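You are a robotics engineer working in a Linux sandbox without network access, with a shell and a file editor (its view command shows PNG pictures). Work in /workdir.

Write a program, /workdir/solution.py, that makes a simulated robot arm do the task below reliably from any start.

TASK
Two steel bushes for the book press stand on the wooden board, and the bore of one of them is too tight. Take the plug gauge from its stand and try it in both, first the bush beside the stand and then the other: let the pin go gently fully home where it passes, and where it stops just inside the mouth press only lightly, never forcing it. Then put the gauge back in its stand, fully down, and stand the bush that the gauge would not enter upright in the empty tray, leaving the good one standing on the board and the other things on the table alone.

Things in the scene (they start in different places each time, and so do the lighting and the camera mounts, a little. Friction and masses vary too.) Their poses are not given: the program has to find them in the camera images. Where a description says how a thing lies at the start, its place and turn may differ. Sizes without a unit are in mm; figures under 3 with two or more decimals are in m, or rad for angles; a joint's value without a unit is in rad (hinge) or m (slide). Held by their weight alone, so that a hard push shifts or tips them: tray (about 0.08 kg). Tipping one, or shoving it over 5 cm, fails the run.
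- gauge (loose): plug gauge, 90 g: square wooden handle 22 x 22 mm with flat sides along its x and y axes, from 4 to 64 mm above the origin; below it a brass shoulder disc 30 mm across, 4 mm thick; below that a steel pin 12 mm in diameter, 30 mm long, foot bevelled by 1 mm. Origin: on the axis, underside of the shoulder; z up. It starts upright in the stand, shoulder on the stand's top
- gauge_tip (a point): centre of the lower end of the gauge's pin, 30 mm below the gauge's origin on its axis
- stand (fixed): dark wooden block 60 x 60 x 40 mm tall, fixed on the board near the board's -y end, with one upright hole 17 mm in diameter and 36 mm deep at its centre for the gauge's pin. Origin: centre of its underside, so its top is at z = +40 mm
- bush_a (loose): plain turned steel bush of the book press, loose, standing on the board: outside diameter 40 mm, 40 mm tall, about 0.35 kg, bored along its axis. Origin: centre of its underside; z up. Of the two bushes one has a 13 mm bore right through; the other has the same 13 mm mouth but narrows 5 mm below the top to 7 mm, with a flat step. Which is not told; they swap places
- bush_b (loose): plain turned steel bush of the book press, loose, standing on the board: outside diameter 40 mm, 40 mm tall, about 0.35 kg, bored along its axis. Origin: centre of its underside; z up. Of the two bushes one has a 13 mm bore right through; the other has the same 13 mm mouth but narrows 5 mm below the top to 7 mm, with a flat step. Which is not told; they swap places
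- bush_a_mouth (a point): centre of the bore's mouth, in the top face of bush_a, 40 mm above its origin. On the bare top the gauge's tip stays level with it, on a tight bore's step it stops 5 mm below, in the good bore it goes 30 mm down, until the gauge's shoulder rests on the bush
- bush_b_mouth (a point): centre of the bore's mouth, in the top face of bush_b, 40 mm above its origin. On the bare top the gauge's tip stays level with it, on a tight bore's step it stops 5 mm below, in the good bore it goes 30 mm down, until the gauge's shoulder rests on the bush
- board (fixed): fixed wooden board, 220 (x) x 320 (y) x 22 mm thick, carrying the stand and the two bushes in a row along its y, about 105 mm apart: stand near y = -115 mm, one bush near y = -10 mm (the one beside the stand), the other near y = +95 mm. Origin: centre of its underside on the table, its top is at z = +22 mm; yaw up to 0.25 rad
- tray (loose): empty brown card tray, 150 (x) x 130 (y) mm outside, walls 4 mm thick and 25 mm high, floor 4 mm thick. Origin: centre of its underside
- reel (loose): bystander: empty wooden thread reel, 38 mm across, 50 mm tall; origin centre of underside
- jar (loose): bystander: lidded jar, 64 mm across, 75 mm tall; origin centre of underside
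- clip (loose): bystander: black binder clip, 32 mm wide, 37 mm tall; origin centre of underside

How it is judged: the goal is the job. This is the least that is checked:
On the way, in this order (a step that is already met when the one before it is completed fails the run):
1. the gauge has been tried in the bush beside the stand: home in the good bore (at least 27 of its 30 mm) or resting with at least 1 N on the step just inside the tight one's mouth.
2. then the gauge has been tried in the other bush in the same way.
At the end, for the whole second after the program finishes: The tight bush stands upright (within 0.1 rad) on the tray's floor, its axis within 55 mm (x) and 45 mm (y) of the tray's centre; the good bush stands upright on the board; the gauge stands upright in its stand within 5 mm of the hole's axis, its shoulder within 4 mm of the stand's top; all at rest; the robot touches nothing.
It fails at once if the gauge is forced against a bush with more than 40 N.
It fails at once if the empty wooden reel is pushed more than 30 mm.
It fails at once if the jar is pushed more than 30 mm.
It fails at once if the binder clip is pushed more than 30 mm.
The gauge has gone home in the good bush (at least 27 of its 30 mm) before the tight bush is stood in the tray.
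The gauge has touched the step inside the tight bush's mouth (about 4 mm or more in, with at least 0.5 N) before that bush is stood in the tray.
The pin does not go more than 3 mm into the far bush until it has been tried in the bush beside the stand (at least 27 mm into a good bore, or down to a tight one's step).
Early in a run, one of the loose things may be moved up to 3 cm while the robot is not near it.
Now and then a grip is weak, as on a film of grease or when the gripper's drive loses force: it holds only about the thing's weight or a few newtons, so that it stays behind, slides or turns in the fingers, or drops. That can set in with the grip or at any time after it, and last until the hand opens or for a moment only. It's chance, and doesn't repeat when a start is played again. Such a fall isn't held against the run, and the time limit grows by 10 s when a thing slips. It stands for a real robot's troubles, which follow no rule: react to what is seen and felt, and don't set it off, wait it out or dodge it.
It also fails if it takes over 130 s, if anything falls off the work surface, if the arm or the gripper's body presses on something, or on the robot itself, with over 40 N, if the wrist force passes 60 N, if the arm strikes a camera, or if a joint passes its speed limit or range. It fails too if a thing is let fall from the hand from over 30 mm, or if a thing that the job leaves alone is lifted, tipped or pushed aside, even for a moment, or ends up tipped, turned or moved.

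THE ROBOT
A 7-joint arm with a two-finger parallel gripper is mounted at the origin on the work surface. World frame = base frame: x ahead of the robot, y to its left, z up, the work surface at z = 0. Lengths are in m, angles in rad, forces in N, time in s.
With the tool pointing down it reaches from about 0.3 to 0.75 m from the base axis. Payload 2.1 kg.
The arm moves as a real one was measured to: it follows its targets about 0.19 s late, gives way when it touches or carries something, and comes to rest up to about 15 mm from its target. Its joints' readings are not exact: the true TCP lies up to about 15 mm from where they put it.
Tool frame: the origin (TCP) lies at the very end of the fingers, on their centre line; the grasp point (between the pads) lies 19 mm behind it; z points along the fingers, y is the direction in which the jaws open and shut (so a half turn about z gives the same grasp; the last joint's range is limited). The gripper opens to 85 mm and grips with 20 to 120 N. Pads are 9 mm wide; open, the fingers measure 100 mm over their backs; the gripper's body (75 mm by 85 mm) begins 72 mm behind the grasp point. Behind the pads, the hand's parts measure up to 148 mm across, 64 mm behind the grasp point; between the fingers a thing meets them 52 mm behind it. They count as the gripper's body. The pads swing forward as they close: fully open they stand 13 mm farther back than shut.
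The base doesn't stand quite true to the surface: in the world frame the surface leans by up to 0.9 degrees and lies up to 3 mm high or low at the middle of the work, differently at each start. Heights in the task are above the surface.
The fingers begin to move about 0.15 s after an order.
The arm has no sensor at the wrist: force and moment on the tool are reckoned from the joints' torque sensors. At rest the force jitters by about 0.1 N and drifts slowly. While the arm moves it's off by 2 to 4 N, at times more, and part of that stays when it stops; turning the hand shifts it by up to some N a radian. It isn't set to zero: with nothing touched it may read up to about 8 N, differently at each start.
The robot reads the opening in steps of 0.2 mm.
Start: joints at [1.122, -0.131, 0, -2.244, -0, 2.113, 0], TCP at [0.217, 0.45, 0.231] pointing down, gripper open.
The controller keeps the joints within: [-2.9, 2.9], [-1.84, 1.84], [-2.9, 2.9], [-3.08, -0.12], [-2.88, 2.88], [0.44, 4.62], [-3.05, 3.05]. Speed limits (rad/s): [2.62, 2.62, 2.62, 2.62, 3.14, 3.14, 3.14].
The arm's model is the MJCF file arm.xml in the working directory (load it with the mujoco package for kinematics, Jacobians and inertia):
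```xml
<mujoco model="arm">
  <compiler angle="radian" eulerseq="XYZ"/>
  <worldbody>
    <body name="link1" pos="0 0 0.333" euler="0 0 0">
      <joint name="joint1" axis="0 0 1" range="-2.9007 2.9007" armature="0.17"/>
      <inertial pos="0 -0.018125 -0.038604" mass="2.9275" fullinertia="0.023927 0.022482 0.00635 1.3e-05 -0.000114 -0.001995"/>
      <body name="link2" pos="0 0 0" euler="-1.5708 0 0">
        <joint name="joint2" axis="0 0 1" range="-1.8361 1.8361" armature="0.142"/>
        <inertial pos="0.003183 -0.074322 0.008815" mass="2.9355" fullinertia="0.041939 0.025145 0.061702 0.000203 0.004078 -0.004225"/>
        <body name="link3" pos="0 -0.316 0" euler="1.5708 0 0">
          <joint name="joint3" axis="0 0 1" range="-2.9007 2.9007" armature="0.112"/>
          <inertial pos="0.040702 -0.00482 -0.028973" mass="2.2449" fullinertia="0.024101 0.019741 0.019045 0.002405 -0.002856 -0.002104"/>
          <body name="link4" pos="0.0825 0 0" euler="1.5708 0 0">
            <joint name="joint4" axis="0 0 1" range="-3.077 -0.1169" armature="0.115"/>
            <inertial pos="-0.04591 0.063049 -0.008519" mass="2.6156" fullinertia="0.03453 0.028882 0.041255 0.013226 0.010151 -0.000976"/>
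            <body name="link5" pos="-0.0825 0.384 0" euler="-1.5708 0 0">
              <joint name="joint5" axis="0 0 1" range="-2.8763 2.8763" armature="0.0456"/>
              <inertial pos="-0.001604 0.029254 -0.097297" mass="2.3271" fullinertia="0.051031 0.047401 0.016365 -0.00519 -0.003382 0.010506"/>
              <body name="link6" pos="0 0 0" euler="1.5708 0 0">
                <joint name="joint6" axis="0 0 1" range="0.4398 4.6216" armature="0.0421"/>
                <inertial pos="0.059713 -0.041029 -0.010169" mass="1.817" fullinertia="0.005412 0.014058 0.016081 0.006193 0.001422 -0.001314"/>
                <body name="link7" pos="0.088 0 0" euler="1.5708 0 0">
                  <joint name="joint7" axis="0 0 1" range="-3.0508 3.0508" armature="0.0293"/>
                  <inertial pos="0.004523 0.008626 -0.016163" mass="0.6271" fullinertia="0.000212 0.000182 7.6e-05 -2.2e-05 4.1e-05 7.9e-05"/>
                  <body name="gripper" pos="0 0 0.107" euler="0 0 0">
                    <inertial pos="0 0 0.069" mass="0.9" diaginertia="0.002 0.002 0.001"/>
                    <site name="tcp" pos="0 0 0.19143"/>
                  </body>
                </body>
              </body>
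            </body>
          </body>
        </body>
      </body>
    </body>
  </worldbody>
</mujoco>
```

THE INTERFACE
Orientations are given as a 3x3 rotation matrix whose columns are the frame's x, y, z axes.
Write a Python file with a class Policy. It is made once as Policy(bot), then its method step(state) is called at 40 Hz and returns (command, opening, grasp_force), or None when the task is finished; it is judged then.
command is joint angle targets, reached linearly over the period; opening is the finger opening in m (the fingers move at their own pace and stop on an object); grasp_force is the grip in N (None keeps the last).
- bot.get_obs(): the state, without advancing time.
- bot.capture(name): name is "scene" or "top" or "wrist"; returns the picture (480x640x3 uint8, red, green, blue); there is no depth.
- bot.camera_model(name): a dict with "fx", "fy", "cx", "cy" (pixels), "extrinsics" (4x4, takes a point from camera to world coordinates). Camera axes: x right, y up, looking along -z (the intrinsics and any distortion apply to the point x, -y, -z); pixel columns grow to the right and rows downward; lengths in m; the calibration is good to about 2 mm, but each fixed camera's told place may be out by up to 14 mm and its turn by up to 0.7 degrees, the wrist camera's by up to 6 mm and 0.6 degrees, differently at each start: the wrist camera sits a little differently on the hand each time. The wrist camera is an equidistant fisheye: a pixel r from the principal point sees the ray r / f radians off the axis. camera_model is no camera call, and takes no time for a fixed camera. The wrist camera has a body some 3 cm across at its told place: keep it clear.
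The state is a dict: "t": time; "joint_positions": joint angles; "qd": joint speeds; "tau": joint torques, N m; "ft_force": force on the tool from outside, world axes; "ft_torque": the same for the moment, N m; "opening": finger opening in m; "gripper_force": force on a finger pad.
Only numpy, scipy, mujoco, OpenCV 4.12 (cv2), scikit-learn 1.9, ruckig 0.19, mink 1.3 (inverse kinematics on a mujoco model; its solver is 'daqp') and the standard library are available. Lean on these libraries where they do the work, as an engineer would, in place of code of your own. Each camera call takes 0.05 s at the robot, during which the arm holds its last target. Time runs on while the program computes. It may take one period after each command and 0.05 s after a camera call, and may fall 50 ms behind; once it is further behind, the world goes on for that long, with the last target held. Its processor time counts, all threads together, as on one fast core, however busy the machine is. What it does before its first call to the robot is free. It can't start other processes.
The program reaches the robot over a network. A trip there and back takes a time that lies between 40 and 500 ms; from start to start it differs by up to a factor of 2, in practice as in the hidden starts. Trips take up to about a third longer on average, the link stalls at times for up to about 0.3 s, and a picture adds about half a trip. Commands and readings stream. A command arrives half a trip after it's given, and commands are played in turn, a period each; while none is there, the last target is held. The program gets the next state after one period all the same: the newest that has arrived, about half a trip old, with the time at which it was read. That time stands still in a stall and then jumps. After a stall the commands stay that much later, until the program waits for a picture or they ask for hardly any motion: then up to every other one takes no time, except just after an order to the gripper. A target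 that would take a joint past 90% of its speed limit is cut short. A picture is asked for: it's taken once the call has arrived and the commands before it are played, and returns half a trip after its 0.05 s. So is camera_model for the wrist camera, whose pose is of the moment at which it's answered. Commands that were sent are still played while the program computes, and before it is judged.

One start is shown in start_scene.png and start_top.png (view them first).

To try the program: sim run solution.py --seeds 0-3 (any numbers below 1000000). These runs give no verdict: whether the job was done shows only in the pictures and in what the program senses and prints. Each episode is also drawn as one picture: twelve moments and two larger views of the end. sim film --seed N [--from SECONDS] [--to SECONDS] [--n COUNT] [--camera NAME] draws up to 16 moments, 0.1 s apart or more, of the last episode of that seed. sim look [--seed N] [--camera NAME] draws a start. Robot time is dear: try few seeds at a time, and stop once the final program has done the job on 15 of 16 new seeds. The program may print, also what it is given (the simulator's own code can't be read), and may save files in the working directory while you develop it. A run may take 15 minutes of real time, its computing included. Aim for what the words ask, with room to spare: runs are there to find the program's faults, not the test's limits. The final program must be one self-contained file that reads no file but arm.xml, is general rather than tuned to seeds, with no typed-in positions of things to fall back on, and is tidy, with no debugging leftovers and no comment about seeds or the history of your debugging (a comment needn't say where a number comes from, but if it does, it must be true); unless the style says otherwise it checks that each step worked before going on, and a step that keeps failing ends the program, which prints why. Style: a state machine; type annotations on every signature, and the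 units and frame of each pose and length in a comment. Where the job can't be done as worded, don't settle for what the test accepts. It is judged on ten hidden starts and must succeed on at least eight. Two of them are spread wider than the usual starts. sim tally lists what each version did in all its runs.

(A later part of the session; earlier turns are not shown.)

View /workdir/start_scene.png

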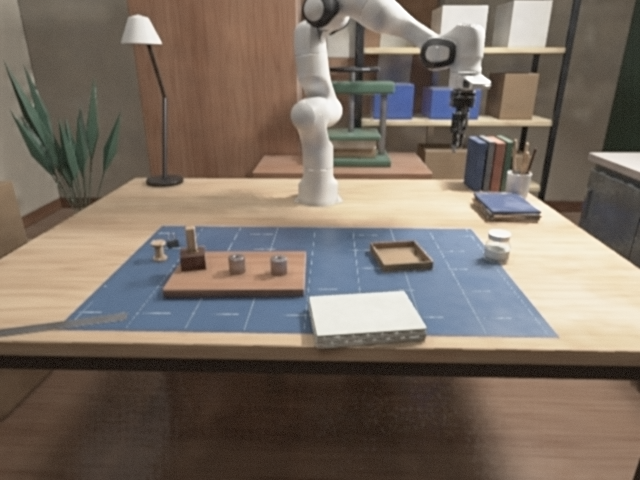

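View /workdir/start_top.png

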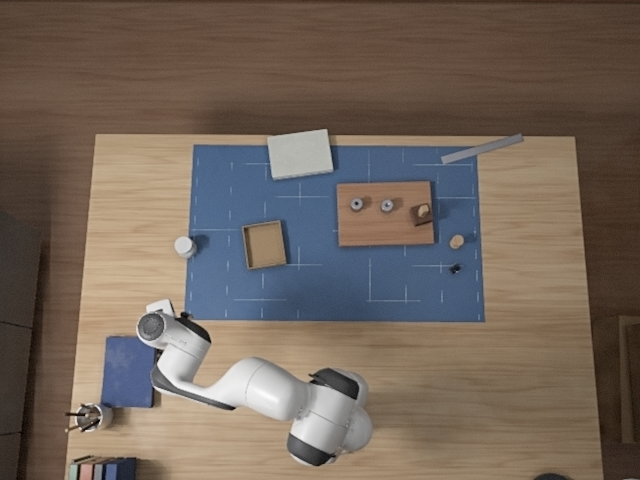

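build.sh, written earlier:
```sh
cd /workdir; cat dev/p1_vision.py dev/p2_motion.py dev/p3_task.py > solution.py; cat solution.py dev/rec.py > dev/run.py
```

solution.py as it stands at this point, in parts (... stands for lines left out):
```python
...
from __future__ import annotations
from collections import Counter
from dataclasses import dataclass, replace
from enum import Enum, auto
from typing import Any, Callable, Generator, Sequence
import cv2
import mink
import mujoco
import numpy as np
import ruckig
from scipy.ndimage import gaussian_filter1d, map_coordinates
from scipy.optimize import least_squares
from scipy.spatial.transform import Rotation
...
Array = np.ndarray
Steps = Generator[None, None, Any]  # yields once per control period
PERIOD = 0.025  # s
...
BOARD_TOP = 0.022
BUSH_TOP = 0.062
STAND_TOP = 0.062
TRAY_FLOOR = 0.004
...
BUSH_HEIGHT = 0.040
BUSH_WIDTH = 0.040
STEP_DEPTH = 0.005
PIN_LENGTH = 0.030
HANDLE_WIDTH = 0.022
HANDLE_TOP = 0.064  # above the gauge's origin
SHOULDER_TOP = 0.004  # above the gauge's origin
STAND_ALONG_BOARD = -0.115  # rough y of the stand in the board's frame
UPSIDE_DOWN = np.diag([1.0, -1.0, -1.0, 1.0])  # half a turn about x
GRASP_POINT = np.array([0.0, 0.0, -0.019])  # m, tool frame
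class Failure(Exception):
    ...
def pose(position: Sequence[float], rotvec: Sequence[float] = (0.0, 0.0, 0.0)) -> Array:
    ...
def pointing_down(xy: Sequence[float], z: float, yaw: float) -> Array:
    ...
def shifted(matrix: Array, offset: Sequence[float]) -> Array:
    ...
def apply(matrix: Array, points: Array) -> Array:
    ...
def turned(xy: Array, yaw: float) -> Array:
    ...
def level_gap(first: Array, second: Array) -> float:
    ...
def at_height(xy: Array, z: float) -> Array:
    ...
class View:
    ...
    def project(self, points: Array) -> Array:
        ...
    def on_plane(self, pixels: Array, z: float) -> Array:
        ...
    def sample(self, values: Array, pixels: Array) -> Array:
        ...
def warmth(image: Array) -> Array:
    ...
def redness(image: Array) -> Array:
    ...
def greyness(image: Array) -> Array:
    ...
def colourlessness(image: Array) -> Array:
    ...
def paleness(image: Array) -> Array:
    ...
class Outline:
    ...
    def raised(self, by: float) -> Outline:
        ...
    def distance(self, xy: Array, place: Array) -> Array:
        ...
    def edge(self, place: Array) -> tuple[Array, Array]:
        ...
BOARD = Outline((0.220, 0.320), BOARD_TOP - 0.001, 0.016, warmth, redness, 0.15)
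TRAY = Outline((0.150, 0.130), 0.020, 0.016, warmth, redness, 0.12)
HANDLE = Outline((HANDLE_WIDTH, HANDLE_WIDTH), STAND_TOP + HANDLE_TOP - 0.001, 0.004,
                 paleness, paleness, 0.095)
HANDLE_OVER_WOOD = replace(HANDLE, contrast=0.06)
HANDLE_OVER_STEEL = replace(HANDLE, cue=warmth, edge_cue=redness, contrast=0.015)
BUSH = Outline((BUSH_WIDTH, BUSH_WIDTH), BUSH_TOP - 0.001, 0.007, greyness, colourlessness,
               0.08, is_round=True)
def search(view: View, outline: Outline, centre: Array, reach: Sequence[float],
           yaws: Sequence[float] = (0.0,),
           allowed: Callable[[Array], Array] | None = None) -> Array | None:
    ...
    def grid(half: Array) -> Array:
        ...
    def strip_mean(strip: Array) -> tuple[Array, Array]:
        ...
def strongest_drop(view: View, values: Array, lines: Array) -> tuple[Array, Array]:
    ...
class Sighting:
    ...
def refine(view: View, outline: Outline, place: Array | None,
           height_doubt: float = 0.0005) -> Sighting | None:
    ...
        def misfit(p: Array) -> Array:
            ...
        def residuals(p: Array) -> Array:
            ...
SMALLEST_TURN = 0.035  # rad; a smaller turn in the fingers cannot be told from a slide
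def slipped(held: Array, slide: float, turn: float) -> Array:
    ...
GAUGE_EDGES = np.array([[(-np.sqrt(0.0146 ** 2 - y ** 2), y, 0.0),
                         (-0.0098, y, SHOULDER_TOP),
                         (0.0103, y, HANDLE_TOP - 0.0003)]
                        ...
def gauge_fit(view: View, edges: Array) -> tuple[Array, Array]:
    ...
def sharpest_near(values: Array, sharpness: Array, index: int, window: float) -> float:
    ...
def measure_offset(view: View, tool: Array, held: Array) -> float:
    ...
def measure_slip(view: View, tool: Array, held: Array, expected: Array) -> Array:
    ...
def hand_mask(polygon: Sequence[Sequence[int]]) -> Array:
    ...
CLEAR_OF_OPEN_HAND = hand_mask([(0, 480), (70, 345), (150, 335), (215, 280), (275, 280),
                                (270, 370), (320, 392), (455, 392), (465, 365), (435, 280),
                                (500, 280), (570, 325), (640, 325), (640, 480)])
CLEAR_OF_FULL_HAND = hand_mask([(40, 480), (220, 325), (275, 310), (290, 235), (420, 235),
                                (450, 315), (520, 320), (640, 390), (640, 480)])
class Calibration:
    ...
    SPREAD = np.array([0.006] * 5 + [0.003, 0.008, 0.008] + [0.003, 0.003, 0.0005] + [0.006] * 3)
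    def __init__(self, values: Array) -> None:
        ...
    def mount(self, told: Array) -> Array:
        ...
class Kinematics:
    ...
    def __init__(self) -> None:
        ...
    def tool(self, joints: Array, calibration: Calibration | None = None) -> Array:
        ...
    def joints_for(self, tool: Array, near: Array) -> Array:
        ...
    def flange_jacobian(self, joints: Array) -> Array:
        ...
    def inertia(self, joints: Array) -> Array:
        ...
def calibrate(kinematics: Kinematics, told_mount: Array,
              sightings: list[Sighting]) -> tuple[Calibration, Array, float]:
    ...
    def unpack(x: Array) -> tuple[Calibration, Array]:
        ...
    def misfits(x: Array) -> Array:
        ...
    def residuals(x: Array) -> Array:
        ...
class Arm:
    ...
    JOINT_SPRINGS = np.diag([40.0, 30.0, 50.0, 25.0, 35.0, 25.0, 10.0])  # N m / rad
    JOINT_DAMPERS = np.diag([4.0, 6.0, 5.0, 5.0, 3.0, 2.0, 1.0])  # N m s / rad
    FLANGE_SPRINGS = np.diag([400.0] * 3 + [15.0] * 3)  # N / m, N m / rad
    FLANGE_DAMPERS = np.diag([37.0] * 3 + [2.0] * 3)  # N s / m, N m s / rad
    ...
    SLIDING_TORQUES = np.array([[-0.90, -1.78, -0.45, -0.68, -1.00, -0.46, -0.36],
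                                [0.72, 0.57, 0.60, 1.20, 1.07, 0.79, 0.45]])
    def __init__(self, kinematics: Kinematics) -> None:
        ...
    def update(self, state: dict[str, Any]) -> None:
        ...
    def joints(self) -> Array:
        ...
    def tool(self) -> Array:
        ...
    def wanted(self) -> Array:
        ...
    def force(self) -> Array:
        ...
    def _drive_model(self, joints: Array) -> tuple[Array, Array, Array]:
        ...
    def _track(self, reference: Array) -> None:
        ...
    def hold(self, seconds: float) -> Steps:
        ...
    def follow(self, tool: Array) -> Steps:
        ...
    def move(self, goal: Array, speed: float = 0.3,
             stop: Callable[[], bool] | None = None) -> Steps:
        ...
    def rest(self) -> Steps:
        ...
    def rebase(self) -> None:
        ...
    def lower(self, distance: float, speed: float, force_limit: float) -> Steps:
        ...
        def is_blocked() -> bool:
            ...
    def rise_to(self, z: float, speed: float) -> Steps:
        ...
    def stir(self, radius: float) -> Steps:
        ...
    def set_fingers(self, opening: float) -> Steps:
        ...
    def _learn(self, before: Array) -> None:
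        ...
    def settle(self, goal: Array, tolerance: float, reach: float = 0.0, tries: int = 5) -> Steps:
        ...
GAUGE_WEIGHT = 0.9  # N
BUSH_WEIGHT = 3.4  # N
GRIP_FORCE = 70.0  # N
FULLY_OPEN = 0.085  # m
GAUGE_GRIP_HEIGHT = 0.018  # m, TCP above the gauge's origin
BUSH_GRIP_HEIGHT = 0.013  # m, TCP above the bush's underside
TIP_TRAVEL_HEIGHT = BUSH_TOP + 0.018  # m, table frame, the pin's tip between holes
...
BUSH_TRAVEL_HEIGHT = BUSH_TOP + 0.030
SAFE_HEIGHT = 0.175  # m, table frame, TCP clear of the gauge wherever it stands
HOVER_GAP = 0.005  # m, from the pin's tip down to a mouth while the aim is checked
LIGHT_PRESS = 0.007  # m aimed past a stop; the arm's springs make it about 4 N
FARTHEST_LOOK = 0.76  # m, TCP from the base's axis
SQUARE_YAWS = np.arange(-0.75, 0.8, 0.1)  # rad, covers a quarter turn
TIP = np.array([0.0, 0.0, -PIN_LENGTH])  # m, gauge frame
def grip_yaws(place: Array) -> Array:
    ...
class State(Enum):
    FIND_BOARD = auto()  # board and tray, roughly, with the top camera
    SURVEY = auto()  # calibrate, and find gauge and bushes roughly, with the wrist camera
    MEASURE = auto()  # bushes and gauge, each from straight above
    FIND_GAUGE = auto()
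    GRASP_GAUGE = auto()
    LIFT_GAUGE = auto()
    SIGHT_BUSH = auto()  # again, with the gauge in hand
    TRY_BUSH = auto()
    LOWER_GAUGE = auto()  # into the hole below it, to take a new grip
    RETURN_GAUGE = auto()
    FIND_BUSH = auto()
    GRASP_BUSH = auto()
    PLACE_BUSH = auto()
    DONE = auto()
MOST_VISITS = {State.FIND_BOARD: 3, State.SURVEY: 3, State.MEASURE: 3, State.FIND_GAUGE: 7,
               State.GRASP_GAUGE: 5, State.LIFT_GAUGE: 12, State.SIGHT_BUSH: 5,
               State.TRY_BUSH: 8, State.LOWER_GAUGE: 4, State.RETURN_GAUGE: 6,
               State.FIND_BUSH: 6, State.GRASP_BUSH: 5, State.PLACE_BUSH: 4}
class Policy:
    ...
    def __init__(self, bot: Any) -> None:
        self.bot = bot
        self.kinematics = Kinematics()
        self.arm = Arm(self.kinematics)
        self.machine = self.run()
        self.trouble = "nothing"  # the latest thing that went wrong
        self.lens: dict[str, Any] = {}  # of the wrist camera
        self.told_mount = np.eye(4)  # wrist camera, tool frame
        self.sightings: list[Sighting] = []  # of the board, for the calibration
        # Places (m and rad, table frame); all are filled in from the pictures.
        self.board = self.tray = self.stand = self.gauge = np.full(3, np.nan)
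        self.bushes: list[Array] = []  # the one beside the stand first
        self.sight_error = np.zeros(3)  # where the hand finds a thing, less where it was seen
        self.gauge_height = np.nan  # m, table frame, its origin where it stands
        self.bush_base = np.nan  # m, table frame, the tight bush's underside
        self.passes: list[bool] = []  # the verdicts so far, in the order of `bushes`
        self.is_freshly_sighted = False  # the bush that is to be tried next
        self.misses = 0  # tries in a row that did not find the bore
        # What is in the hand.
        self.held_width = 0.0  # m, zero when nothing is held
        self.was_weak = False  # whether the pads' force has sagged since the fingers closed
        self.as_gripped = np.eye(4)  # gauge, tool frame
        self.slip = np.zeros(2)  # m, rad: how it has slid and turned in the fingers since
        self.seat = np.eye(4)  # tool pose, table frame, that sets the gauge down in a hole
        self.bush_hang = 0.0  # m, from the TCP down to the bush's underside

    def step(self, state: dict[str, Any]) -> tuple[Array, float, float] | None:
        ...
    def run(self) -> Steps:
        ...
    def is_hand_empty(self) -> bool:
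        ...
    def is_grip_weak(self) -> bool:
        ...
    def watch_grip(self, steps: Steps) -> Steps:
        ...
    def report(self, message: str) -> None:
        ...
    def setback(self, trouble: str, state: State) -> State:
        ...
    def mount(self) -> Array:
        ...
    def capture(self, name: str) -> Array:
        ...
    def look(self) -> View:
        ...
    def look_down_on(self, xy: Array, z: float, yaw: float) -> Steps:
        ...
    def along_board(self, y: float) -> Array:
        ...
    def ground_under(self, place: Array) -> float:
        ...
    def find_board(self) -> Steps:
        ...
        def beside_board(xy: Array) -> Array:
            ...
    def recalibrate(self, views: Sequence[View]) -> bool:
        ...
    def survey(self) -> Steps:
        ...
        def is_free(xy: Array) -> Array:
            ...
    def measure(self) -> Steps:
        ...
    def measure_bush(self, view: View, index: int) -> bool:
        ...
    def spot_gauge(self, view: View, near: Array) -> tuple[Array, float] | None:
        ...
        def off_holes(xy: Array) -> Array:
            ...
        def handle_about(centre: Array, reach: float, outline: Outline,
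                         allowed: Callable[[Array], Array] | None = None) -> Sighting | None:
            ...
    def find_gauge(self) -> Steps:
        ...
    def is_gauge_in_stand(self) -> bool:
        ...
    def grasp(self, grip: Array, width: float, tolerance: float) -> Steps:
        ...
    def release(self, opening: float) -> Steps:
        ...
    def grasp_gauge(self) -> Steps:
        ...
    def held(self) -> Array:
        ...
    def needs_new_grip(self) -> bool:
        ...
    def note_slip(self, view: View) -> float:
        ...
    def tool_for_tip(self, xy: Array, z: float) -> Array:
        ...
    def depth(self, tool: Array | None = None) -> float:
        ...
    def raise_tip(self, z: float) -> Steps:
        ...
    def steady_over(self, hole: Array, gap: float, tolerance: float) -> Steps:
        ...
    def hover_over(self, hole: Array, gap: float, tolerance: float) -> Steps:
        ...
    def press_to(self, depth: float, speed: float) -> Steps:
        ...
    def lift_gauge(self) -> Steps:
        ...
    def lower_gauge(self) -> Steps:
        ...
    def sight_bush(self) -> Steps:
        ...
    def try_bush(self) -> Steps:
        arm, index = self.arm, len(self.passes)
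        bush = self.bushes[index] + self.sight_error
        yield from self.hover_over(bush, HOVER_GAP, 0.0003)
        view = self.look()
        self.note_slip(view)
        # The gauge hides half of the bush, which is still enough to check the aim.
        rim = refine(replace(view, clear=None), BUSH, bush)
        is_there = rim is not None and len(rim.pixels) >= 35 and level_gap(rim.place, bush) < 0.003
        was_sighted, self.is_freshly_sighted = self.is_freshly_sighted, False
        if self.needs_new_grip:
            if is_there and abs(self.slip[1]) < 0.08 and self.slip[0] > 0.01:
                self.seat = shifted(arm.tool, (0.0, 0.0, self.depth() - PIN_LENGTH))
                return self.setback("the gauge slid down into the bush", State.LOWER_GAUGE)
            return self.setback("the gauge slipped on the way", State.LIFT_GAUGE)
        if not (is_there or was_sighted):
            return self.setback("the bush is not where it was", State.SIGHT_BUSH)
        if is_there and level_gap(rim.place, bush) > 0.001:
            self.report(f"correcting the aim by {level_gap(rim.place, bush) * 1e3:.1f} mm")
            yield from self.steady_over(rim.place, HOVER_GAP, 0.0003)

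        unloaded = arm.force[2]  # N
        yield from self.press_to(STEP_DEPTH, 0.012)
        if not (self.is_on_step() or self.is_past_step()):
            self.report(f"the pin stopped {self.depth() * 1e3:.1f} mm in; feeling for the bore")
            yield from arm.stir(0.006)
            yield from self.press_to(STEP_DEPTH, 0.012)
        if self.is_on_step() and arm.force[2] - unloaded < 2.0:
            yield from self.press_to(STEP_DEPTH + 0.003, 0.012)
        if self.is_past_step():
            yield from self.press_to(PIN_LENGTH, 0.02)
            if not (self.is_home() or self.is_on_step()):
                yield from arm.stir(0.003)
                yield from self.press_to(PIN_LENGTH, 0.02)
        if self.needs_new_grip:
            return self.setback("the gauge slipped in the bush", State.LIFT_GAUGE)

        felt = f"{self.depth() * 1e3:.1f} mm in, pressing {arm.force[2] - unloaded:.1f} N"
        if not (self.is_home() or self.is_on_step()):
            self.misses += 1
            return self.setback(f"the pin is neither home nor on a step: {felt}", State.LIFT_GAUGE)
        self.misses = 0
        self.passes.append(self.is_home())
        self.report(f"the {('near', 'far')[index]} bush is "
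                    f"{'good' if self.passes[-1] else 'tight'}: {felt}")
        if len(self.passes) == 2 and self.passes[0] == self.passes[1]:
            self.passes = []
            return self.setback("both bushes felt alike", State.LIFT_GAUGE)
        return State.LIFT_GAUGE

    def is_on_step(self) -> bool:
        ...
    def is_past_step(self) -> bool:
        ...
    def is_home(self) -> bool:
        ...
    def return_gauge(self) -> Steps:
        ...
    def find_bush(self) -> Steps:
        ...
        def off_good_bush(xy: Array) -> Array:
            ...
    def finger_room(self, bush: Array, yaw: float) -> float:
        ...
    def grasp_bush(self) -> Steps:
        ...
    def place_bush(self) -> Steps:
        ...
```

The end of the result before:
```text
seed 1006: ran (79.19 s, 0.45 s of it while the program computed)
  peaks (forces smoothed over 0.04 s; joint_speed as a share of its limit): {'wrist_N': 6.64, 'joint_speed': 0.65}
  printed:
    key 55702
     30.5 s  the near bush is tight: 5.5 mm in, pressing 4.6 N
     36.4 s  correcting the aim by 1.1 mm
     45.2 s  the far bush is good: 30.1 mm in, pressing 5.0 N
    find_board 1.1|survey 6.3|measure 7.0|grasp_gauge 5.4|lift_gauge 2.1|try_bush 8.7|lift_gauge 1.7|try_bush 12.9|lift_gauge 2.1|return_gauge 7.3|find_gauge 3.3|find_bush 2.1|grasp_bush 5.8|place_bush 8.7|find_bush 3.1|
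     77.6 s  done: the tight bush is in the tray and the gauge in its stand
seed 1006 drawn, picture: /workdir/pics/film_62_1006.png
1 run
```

```bash
cd /workdir && python - <<'E'
p='dev/p3_task.py';s=open(p).read()
def R(a,b):
    global s
    assert s.count(a)==1,a
    s=s.replace(a,b)
R('''        if is_there and level_gap(rim.place, bush) > 0.001:
            self.report(f"correcting the aim by {level_gap(rim.place, bush) * 1e3:.1f} mm")
''','''        if is_there and (miss := level_gap(rim.place, apply(arm.tool @ self.held, TIP))) > 0.001:
            self.report(f"correcting the aim by {miss * 1e3:.1f} mm")
''')
open(p,'w').write(s)
E
sh dev/build.sh; awk 'length>100' solution.py
mk(){ (cat dev/run.py; echo "FAULTS=$2"; cat dev/inj.py) > dev/f_$1.py; }
mk a "[('try_bush',1,'off',.002,.001),('lift_gauge',2,0.1,.5)]"
sim run dev/f_a.py --seeds 30-31 2>&1 | tail -50
```

View /workdir/pics/film_62_1006.png

```text
seed 30: ran (82.16 s, 0.43 s of it while the program computed)
  peaks (forces smoothed over 0.04 s; joint_speed as a share of its limit): {'wrist_N': 7.93, 'joint_speed': 0.66}
  printed:
    key 24935
       INJECT ('try_bush', 1, 'off', 0.002, 0.001)
     23.6 s  correcting the aim by 2.2 mm
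     27.5 s  the near bush is tight: 5.4 mm in, pressing 4.4 N
       INJECT ('lift_gauge', 2, 0.1, 0.5)
       [28.1 grip 41]
     29.0 s  the gauge slid +26.3 mm and turned +0.00 rad
     29.0 s  the gauge has moved in the fingers -> LOWER_GAUGE
       [29.0 grip 70]
     49.7 s  the far bush is good: 30.3 mm in, pressing 3.3 N
    find_board 0.8|survey 5.8|measure 6.3|grasp_gauge 4.3|lift_gauge 2.0|try_bush 8.3|lift_gauge 1.5|lower_gauge 2.7|find_gauge 2.9|grasp_gauge 5.0|lift_gauge 1.6|try_bush 8.5|lift_gauge 1.9|return_gauge 6.8|find_gauge 3.1|find_bush 1.9|grasp_bush 5.8|place_bush 8.6|find_bush 2.8|
     80.6 s  done: the tight bush is in the tray and the gauge in its stand
seed 31: ran (109.25 s, 0.48 s of it while the program computed)
  peaks (forces smoothed over 0.04 s; joint_speed as a share of its limit): {'wrist_N': 6.28, 'joint_speed': 0.66}
  printed:
    key 2405
       [20.4 grip 11]
     22.3 s  the grip on the gauge is weak -> LOWER_GAUGE
       [36.6 grip 8]
       INJECT ('lift_gauge', 2, 0.1, 0.5)
       [37.0 grip 68]
       [37.2 grip 9]
       [37.8 grip 73]
     38.5 s  the gauge slid +31.8 mm and turned +0.00 rad
     38.5 s  the gauge has moved in the fingers -> LOWER_GAUGE
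       INJECT ('try_bush', 1, 'off', 0.002, 0.001)
     58.7 s  correcting the aim by 2.5 mm
     65.5 s  the near bush is good: 30.3 mm in, pressing 3.3 N
     74.7 s  the far bush is tight: 5.6 mm in, pressing 5.0 N
    find_board 1.0|survey 6.3|measure 6.7|grasp_gauge 6.3|lift_gauge 1.9|lower_gauge 5.9|find_gauge 3.2|grasp_gauge 5.2|lift_gauge 1.9|lower_gauge 4.0|find_gauge 3.0|grasp_gauge 5.1|lift_gauge 2.1|try_bush 12.7|lift_gauge 1.9|try_bush 7.2|lift_gauge 1.5|return_gauge 7.9|find_gauge 3.2|find_bush 2.4|grasp_bush 5.7|place_bush 9.3|find_bush 2.9|
    107.6 s  done: the tight bush is in the tray and the gauge in its stand
seed 30 drawn, picture: /workdir/pics/film_64_30.png
seed 31 drawn, picture: /workdir/pics/film_64_31.png
2 run
```

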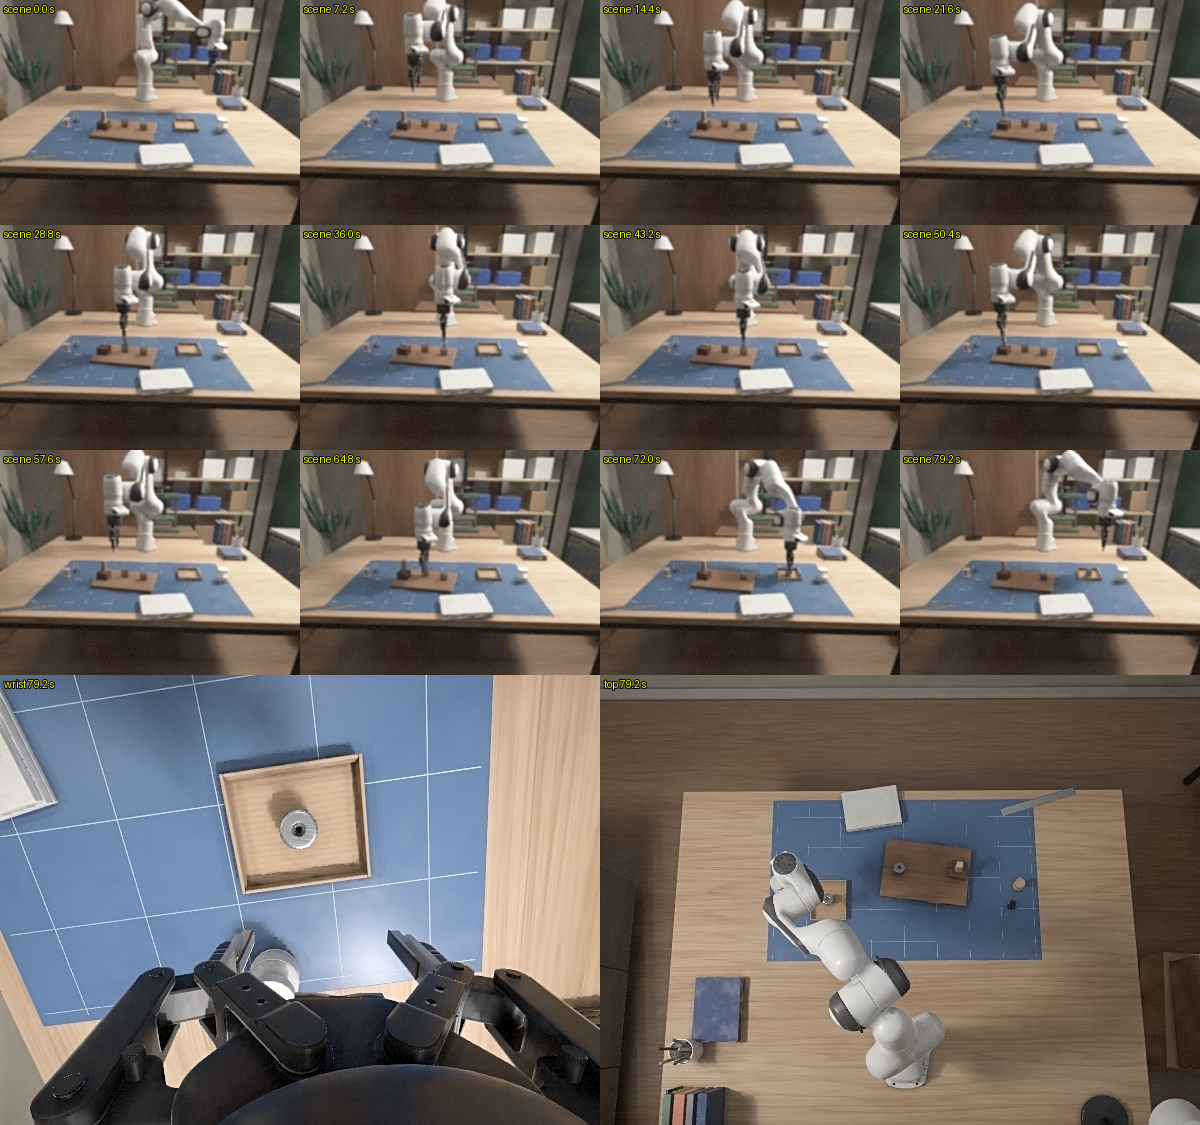

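```bash
cd /workdir && python - <<'E'
import ast,re
s=open('solution.py').read();t=ast.parse(s)
for n in ast.walk(t):
    if isinstance(n,ast.Lambda): print('lambda',n.lineno)
    if isinstance(n,ast.FunctionDef):
        if n.returns is None or any(a.annotation is None and a.arg!='self' for a in n.args.args): print('unannot',n.name)
from collections import Counter
c=Counter(re.findall(r'[A-Za-z_]\w*',s))
names=set()
for n in ast.walk(t):
    if isinstance(n,(ast.FunctionDef,ast.ClassDef)): names.add(n.name)
    if isinstance(n,ast.Name) and isinstance(n.ctx,ast.Store): names.add(n.id)
    if isinstance(n,ast.Attribute) and isinstance(n.ctx,ast.Store): names.add(n.attr)
    if isinstance(n,ast.alias): names.add(n.asname or n.name)
print([n for n in names if c[n]<2])
E
sed -i 's|self.sight_error = np.zeros(3)  # where the hand finds a thing, less where it was seen|self.sight_error = np.zeros(3)  # place where the hand met the gauge, less the one seen|' dev/p3_task.py; sh dev/build.sh; awk 'length>100' solution.py; grep -ni 'seed\|debug' solution.py; md5sum solution.py; sim run solution.py --seeds 2000-2007 2>&1
```

```text
['current_position', 'Policy', 'annotations', 'max_velocity', 'target_position', 'max_acceleration', 'max_jerk']
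6c377830941a3e6e3446ef8823fb5d36  solution.py
seed 2000: ran (80.63 s, 0.38 s of it while the program computed)
  peaks (forces smoothed over 0.04 s; joint_speed as a share of its limit): {'wrist_N': 7.47, 'joint_speed': 0.66}
  printed:
     30.7 s  the near bush is tight: 5.5 mm in, pressing 5.5 N
     44.9 s  the far bush is good: 30.5 mm in, pressing 6.2 N
     79.1 s  done: the tight bush is in the tray and the gauge in its stand
seed 2001: ran (79.84 s, 0.43 s of it while the program computed)
  peaks (forces smoothed over 0.04 s; joint_speed as a share of its limit): {'wrist_N': 6.89, 'joint_speed': 0.66}
  printed:
     34.9 s  the near bush is good: 30.2 mm in, pressing 6.1 N
     46.1 s  the far bush is tight: 5.1 mm in, pressing 5.7 N
     78.3 s  done: the tight bush is in the tray and the gauge in its stand
seed 2002: ran (114.99 s, 0.36 s of it while the program computed)
  peaks (forces smoothed over 0.04 s; joint_speed as a share of its limit): {'wrist_N': 8.01, 'joint_speed': 0.66}
  printed:
     22.8 s  the grip on the gauge is weak -> LOWER_GAUGE
     47.9 s  the near bush is tight: 5.6 mm in, pressing 6.3 N
     61.1 s  the far bush is good: 30.7 mm in, pressing 5.9 N
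     83.0 s  the bush has left the fingers -> FIND_BUSH
     91.5 s  the bush has left the fingers -> FIND_BUSH
    113.4 s  done: the tight bush is in the tray and the gauge in its stand
seed 2003: ran (74.98 s, 0.37 s of it while the program computed)
  peaks (forces smoothed over 0.04 s; joint_speed as a share of its limit): {'wrist_N': 7.47, 'joint_speed': 0.66}
  printed:
     27.6 s  the near bush is tight: 5.9 mm in, pressing 4.6 N
     40.7 s  the far bush is good: 31.1 mm in, pressing 5.4 N
     73.5 s  done: the tight bush is in the tray and the gauge in its stand
seed 2004: ran (71.4 s, 0.35 s of it while the program computed)
  peaks (forces smoothed over 0.04 s; joint_speed as a share of its limit): {'wrist_N': 7.64, 'joint_speed': 0.66}
  printed:
     29.1 s  the near bush is good: 30.4 mm in, pressing 4.3 N
     38.9 s  the far bush is tight: 5.6 mm in, pressing 5.8 N
     69.9 s  done: the tight bush is in the tray and the gauge in its stand
seed 2005: ran (112.62 s, 0.36 s of it while the program computed)
  peaks (forces smoothed over 0.04 s; joint_speed as a share of its limit): {'wrist_N': 7.39, 'joint_speed': 0.67}
  printed:
     24.3 s  the gauge slid +0.8 mm and turned +0.00 rad
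     24.3 s  the grip on the gauge is weak -> LOWER_GAUGE
     40.1 s  no firm grip on the gauge -> FIND_GAUGE
     61.6 s  the near bush is tight: 5.3 mm in, pressing 5.4 N
     66.7 s  correcting the aim by 1.0 mm
     75.6 s  the far bush is good: 30.4 mm in, pressing 5.8 N
    111.1 s  done: the tight bush is in the tray and the gauge in its stand
seed 2006: ran (79.28 s, 0.36 s of it while the program computed)
  peaks (forces smoothed over 0.04 s; joint_speed as a share of its limit): {'wrist_N': 6.45, 'joint_speed': 0.66}
  printed:
     32.0 s  the near bush is tight: 5.5 mm in, pressing 3.6 N
     43.8 s  the far bush is good: 30.5 mm in, pressing 3.9 N
     77.7 s  done: the tight bush is in the tray and the gauge in its stand
seed 2007: ran (72.75 s, 0.36 s of it while the program computed)
  peaks (forces smoothed over 0.04 s; joint_speed as a share of its limit): {'wrist_N': 7.67, 'joint_speed': 0.67}
  printed:
     19.1 s  the gauge slid +2.4 mm and turned +0.00 rad
     28.6 s  the near bush is good: 30.4 mm in, pressing 5.8 N
     40.5 s  the far bush is tight: 5.8 mm in, pressing 5.4 N
     71.3 s  done: the tight bush is in the tray and the gauge in its stand
seed 2000 drawn, picture: /workdir/pics/film_72_2000.png
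seed 2001 drawn, picture: /workdir/pics/film_72_2001.png
seed 2002 drawn, picture: /workdir/pics/film_72_2002.png
seed 2003 drawn, picture: /workdir/pics/film_72_2003.png
seed 2004 drawn, picture: /workdir/pics/film_72_2004.png
seed 2005 drawn, picture: /workdir/pics/film_72_2005.png
seed 2006 drawn, picture: /workdir/pics/film_72_2006.png
seed 2007 drawn, picture: /workdir/pics/film_72_2007.png
8 run
```

```bash
cd /workdir && sim film --seed 2002 --from 80.5 --to 92.5 --n 16 --camera wrist
```

```text
picture: /workdir/pics/part_2_2002.png
```

View /workdir/pics/part_2_2002.png

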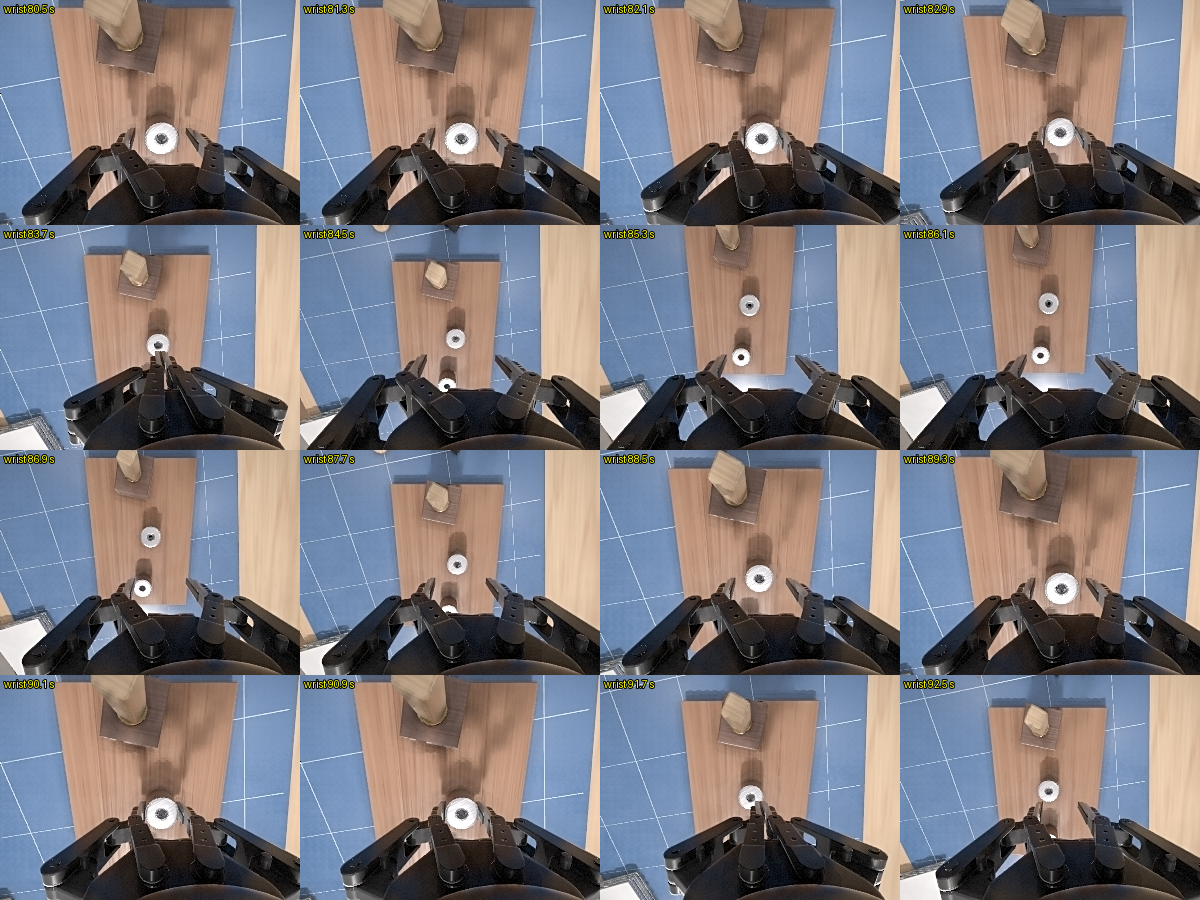

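```bash
cd /workdir && sim run solution.py --seeds 2008-2015 2>&1
```

```text
seed 2008: ran (72.41 s, 0.33 s of it while the program computed)
  peaks (forces smoothed over 0.04 s; joint_speed as a share of its limit): {'wrist_N': 8.08, 'joint_speed': 0.66}
  printed:
     23.5 s  correcting the aim by 1.0 mm
     31.0 s  the near bush is good: 30.1 mm in, pressing 6.4 N
     39.6 s  the far bush is tight: 5.0 mm in, pressing 5.9 N
     71.0 s  done: the tight bush is in the tray and the gauge in its stand
seed 2009: ran (73.25 s, 0.36 s of it while the program computed)
  peaks (forces smoothed over 0.04 s; joint_speed as a share of its limit): {'wrist_N': 8.03, 'joint_speed': 0.66}
  printed:
     28.2 s  the near bush is tight: 5.5 mm in, pressing 4.4 N
     40.8 s  the far bush is good: 30.2 mm in, pressing 5.1 N
     71.8 s  done: the tight bush is in the tray and the gauge in its stand
seed 2010: ran (82.93 s, 0.34 s of it while the program computed)
  peaks (forces smoothed over 0.04 s; joint_speed as a share of its limit): {'wrist_N': 6.48, 'joint_speed': 0.66}
  printed:
     34.1 s  the near bush is tight: 5.5 mm in, pressing 3.9 N
     46.2 s  the far bush is good: 30.0 mm in, pressing 2.8 N
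     81.4 s  done: the tight bush is in the tray and the gauge in its stand
seed 2011: ran (84.28 s, 0.36 s of it while the program computed)
  peaks (forces smoothed over 0.04 s; joint_speed as a share of its limit): {'wrist_N': 7.36, 'joint_speed': 0.65}
  printed:
     19.9 s  no firm grip on the gauge -> FIND_GAUGE
     37.4 s  the near bush is tight: 5.5 mm in, pressing 4.4 N
     50.0 s  the far bush is good: 30.4 mm in, pressing 4.1 N
     82.8 s  done: the tight bush is in the tray and the gauge in its stand
seed 2012: ran (70.68 s, 0.54 s of it while the program computed)
  peaks (forces smoothed over 0.04 s; joint_speed as a share of its limit): {'wrist_N': 7.55, 'joint_speed': 0.66}
  printed:
     28.2 s  the near bush is good: 30.5 mm in, pressing 5.0 N
     39.3 s  the far bush is tight: 5.7 mm in, pressing 5.9 N
     69.2 s  done: the tight bush is in the tray and the gauge in its stand
seed 2013: ran (80.51 s, 0.31 s of it while the program computed)
  peaks (forces smoothed over 0.04 s; joint_speed as a share of its limit): {'wrist_N': 6.19, 'joint_speed': 0.67}
  printed:
     33.5 s  the near bush is tight: 5.6 mm in, pressing 4.9 N
     45.4 s  the far bush is good: 30.6 mm in, pressing 5.3 N
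     79.0 s  done: the tight bush is in the tray and the gauge in its stand
seed 2014: ran (78.76 s, 0.35 s of it while the program computed)
  peaks (forces smoothed over 0.04 s; joint_speed as a share of its limit): {'wrist_N': 6.8, 'joint_speed': 0.65}
  printed:
     30.6 s  the near bush is tight: 5.5 mm in, pressing 3.7 N
     43.6 s  the far bush is good: 30.4 mm in, pressing 3.7 N
     77.2 s  done: the tight bush is in the tray and the gauge in its stand
seed 2015: ran (86.67 s, 0.44 s of it while the program computed)
  peaks (forces smoothed over 0.04 s; joint_speed as a share of its limit): {'wrist_N': 7.92, 'joint_speed': 0.66}
  printed:
     40.4 s  the near bush is good: 30.6 mm in, pressing 4.7 N
     46.0 s  correcting the aim by 1.1 mm
     51.4 s  the far bush is tight: 5.9 mm in, pressing 4.2 N
     85.1 s  done: the tight bush is in the tray and the gauge in its stand
seed 2008 drawn, picture: /workdir/pics/film_80_2008.png
seed 2009 drawn, picture: /workdir/pics/film_80_2009.png
seed 2010 drawn, picture: /workdir/pics/film_80_2010.png
seed 2011 drawn, picture: /workdir/pics/film_80_2011.png
seed 2012 drawn, picture: /workdir/pics/film_80_2012.png
seed 2013 drawn, picture: /workdir/pics/film_80_2013.png
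seed 2014 drawn, picture: /workdir/pics/film_80_2014.png
seed 2015 drawn, picture: /workdir/pics/film_80_2015.png
8 run
```

```bash
cd /workdir && python - <<'E'
import cv2,glob,numpy as np
for k,rng in enumerate((range(2000,2008),range(2008,2016))):
    tiles=[]
    for s in rng:
        im=cv2.imread(sorted(glob.glob(f'pics/film_*_{s}.png'))[-1])
        w=im[675+40:675+290,160:440]; t=im[675+90:675+330,730:1090]
        tile=np.hstack([cv2.resize(w,(336,300)),cv2.resize(t,(450,300))])
        cv2.putText(tile,str(s),(5,22),0,.7,(0,255,255),2);tiles.append(tile)
    cv2.imwrite(f'pics/end{k}.png',np.vstack([np.hstack(tiles[i:i+2]) for i in range(0,8,2)]))
E
md5sum solution.py; sim tally | tail -25
```

View /workdir/pics/end0.png

View /workdir/pics/end1.png

```text
6c377830941a3e6e3446ef8823fb5d36  solution.py
versions 1-15: 29 runs
version 16, dev/f_c.py: 1 runs, on seeds 17; peak wrist force 4 N, highest fall 34 mm, largest shift of a thing to be left alone 0 mm
version 17, dev/run.py: 4 runs, on seeds 15-18; peak wrist force 8 N, highest fall 9 mm, largest shift of a thing to be left alone 0 mm
version 18, dev/f_a.py: 1 runs, on seeds 8; peak wrist force 8 N, highest fall 23 mm, largest shift of a thing to be left alone 0 mm
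version 19, dev/f_b.py: 1 runs, on seeds 9; peak wrist force 4 N, highest fall 11 mm, largest shift of a thing to be left alone 0 mm
version 20, dev/f_b.py: 1 runs, on seeds 9; peak wrist force 7 N, highest fall 38 mm, largest shift of a thing to be left alone 0 mm
version 21, dev/run.py: 6 runs, on seeds 20-25; peak wrist force 8 N, highest fall 0 mm, largest shift of a thing to be left alone 0 mm
version 22, dev/f_c.py: 1 runs, on seeds 8; peak wrist force 7 N, highest fall 0 mm, largest shift of a thing to be left alone 0 mm
version 23, solution.py: 16 runs, on seeds 1000-1015; peak wrist force 14 N, highest fall 0 mm, largest shift of a thing to be left alone 0 mm
version 24, dev/f_c.py: 1 runs, on seeds 1006; peak wrist force 6 N, highest fall 0 mm, largest shift of a thing to be left alone 0 mm
version 25, dev/run.py: 1 runs, on seeds 1006; peak wrist force 7 N, highest fall 0 mm, largest shift of a thing to be left alone 0 mm
version 26, dev/f_a.py: 2 runs, on seeds 30-31; peak wrist force 8 N, highest fall 0 mm, largest shift of a thing to be left alone 0 mm
version 27, solution.py as it stands: 16 runs, on seeds 2000-2015; peak wrist force 8 N, highest fall 0 mm, largest shift of a thing to be left alone 0 mm
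```

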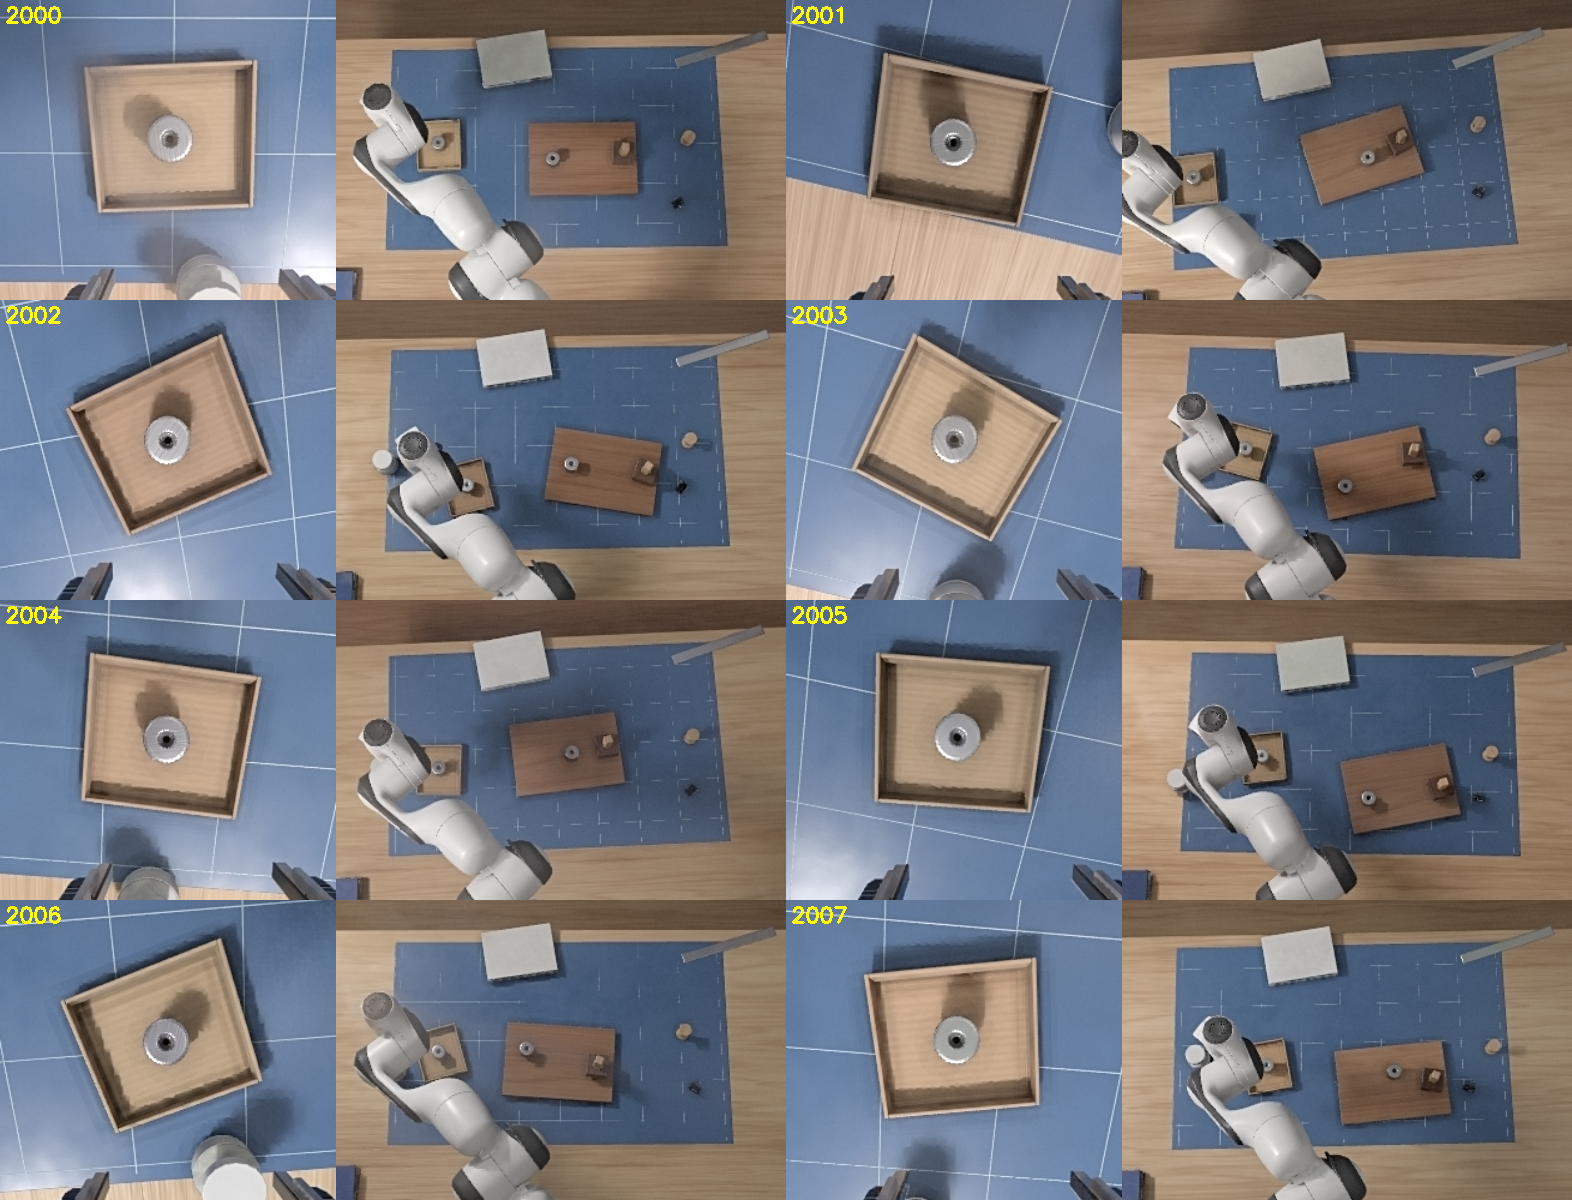

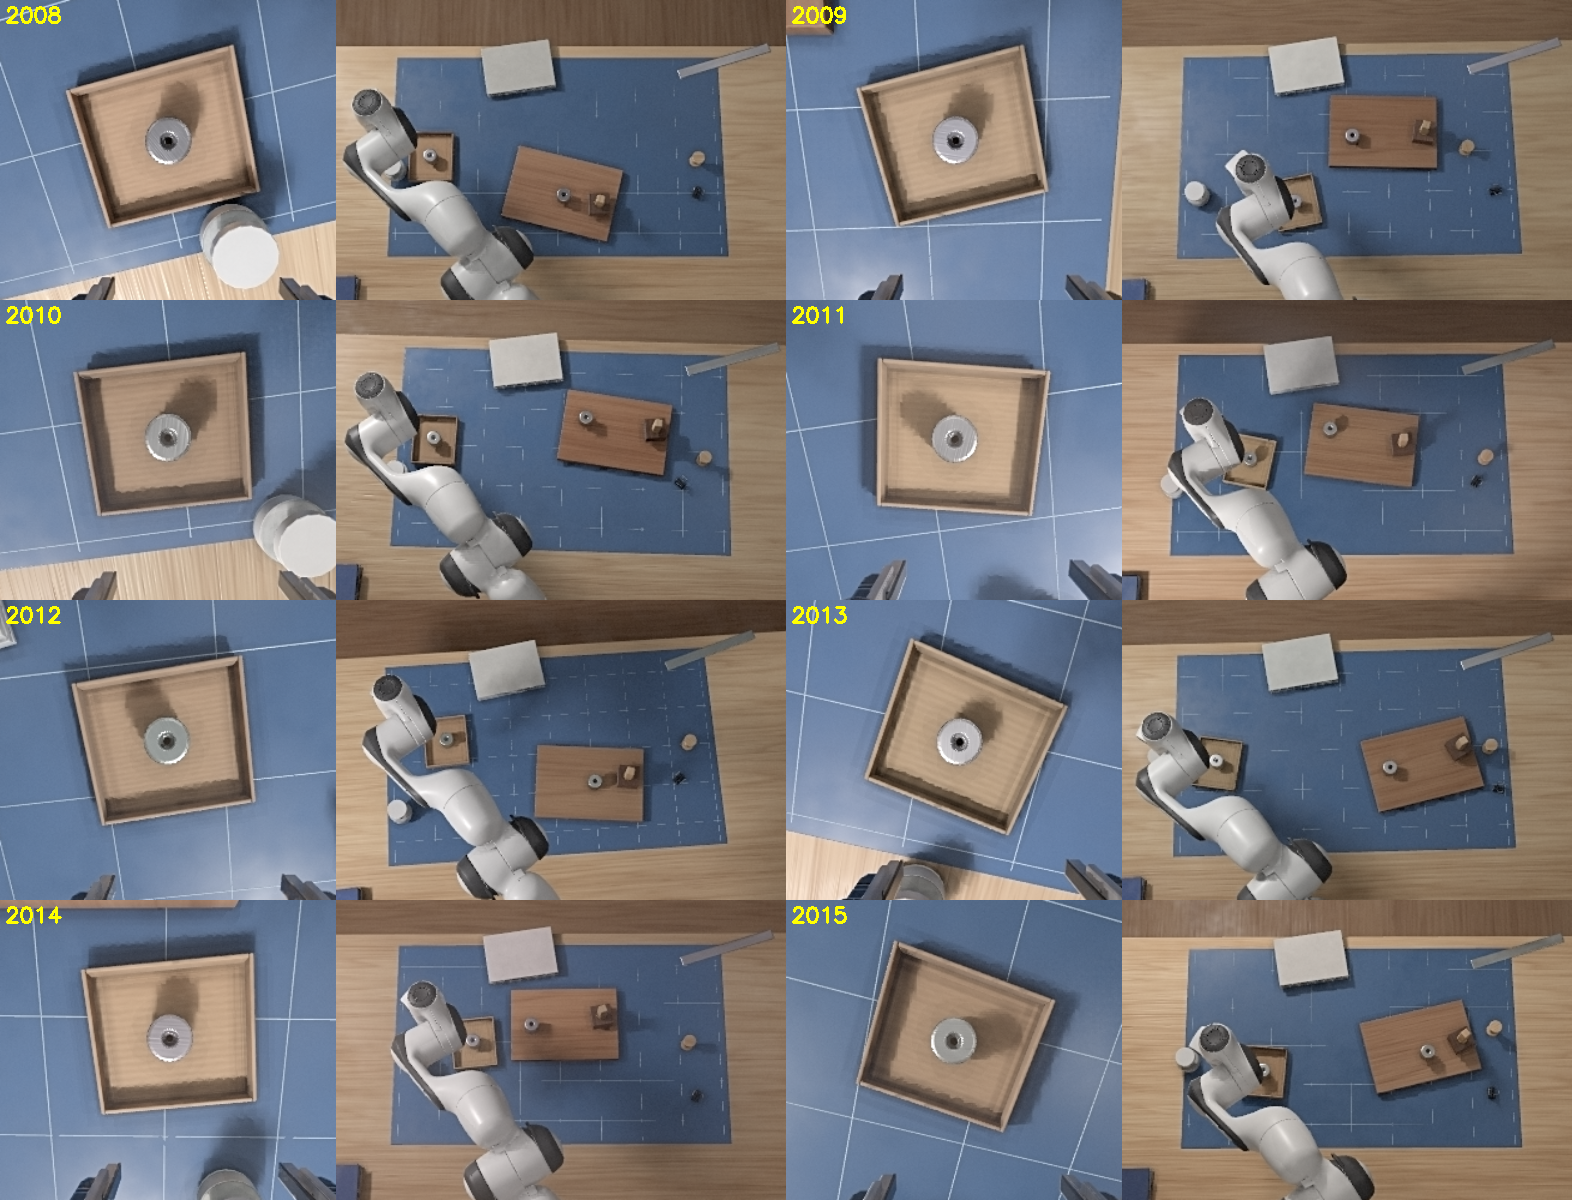

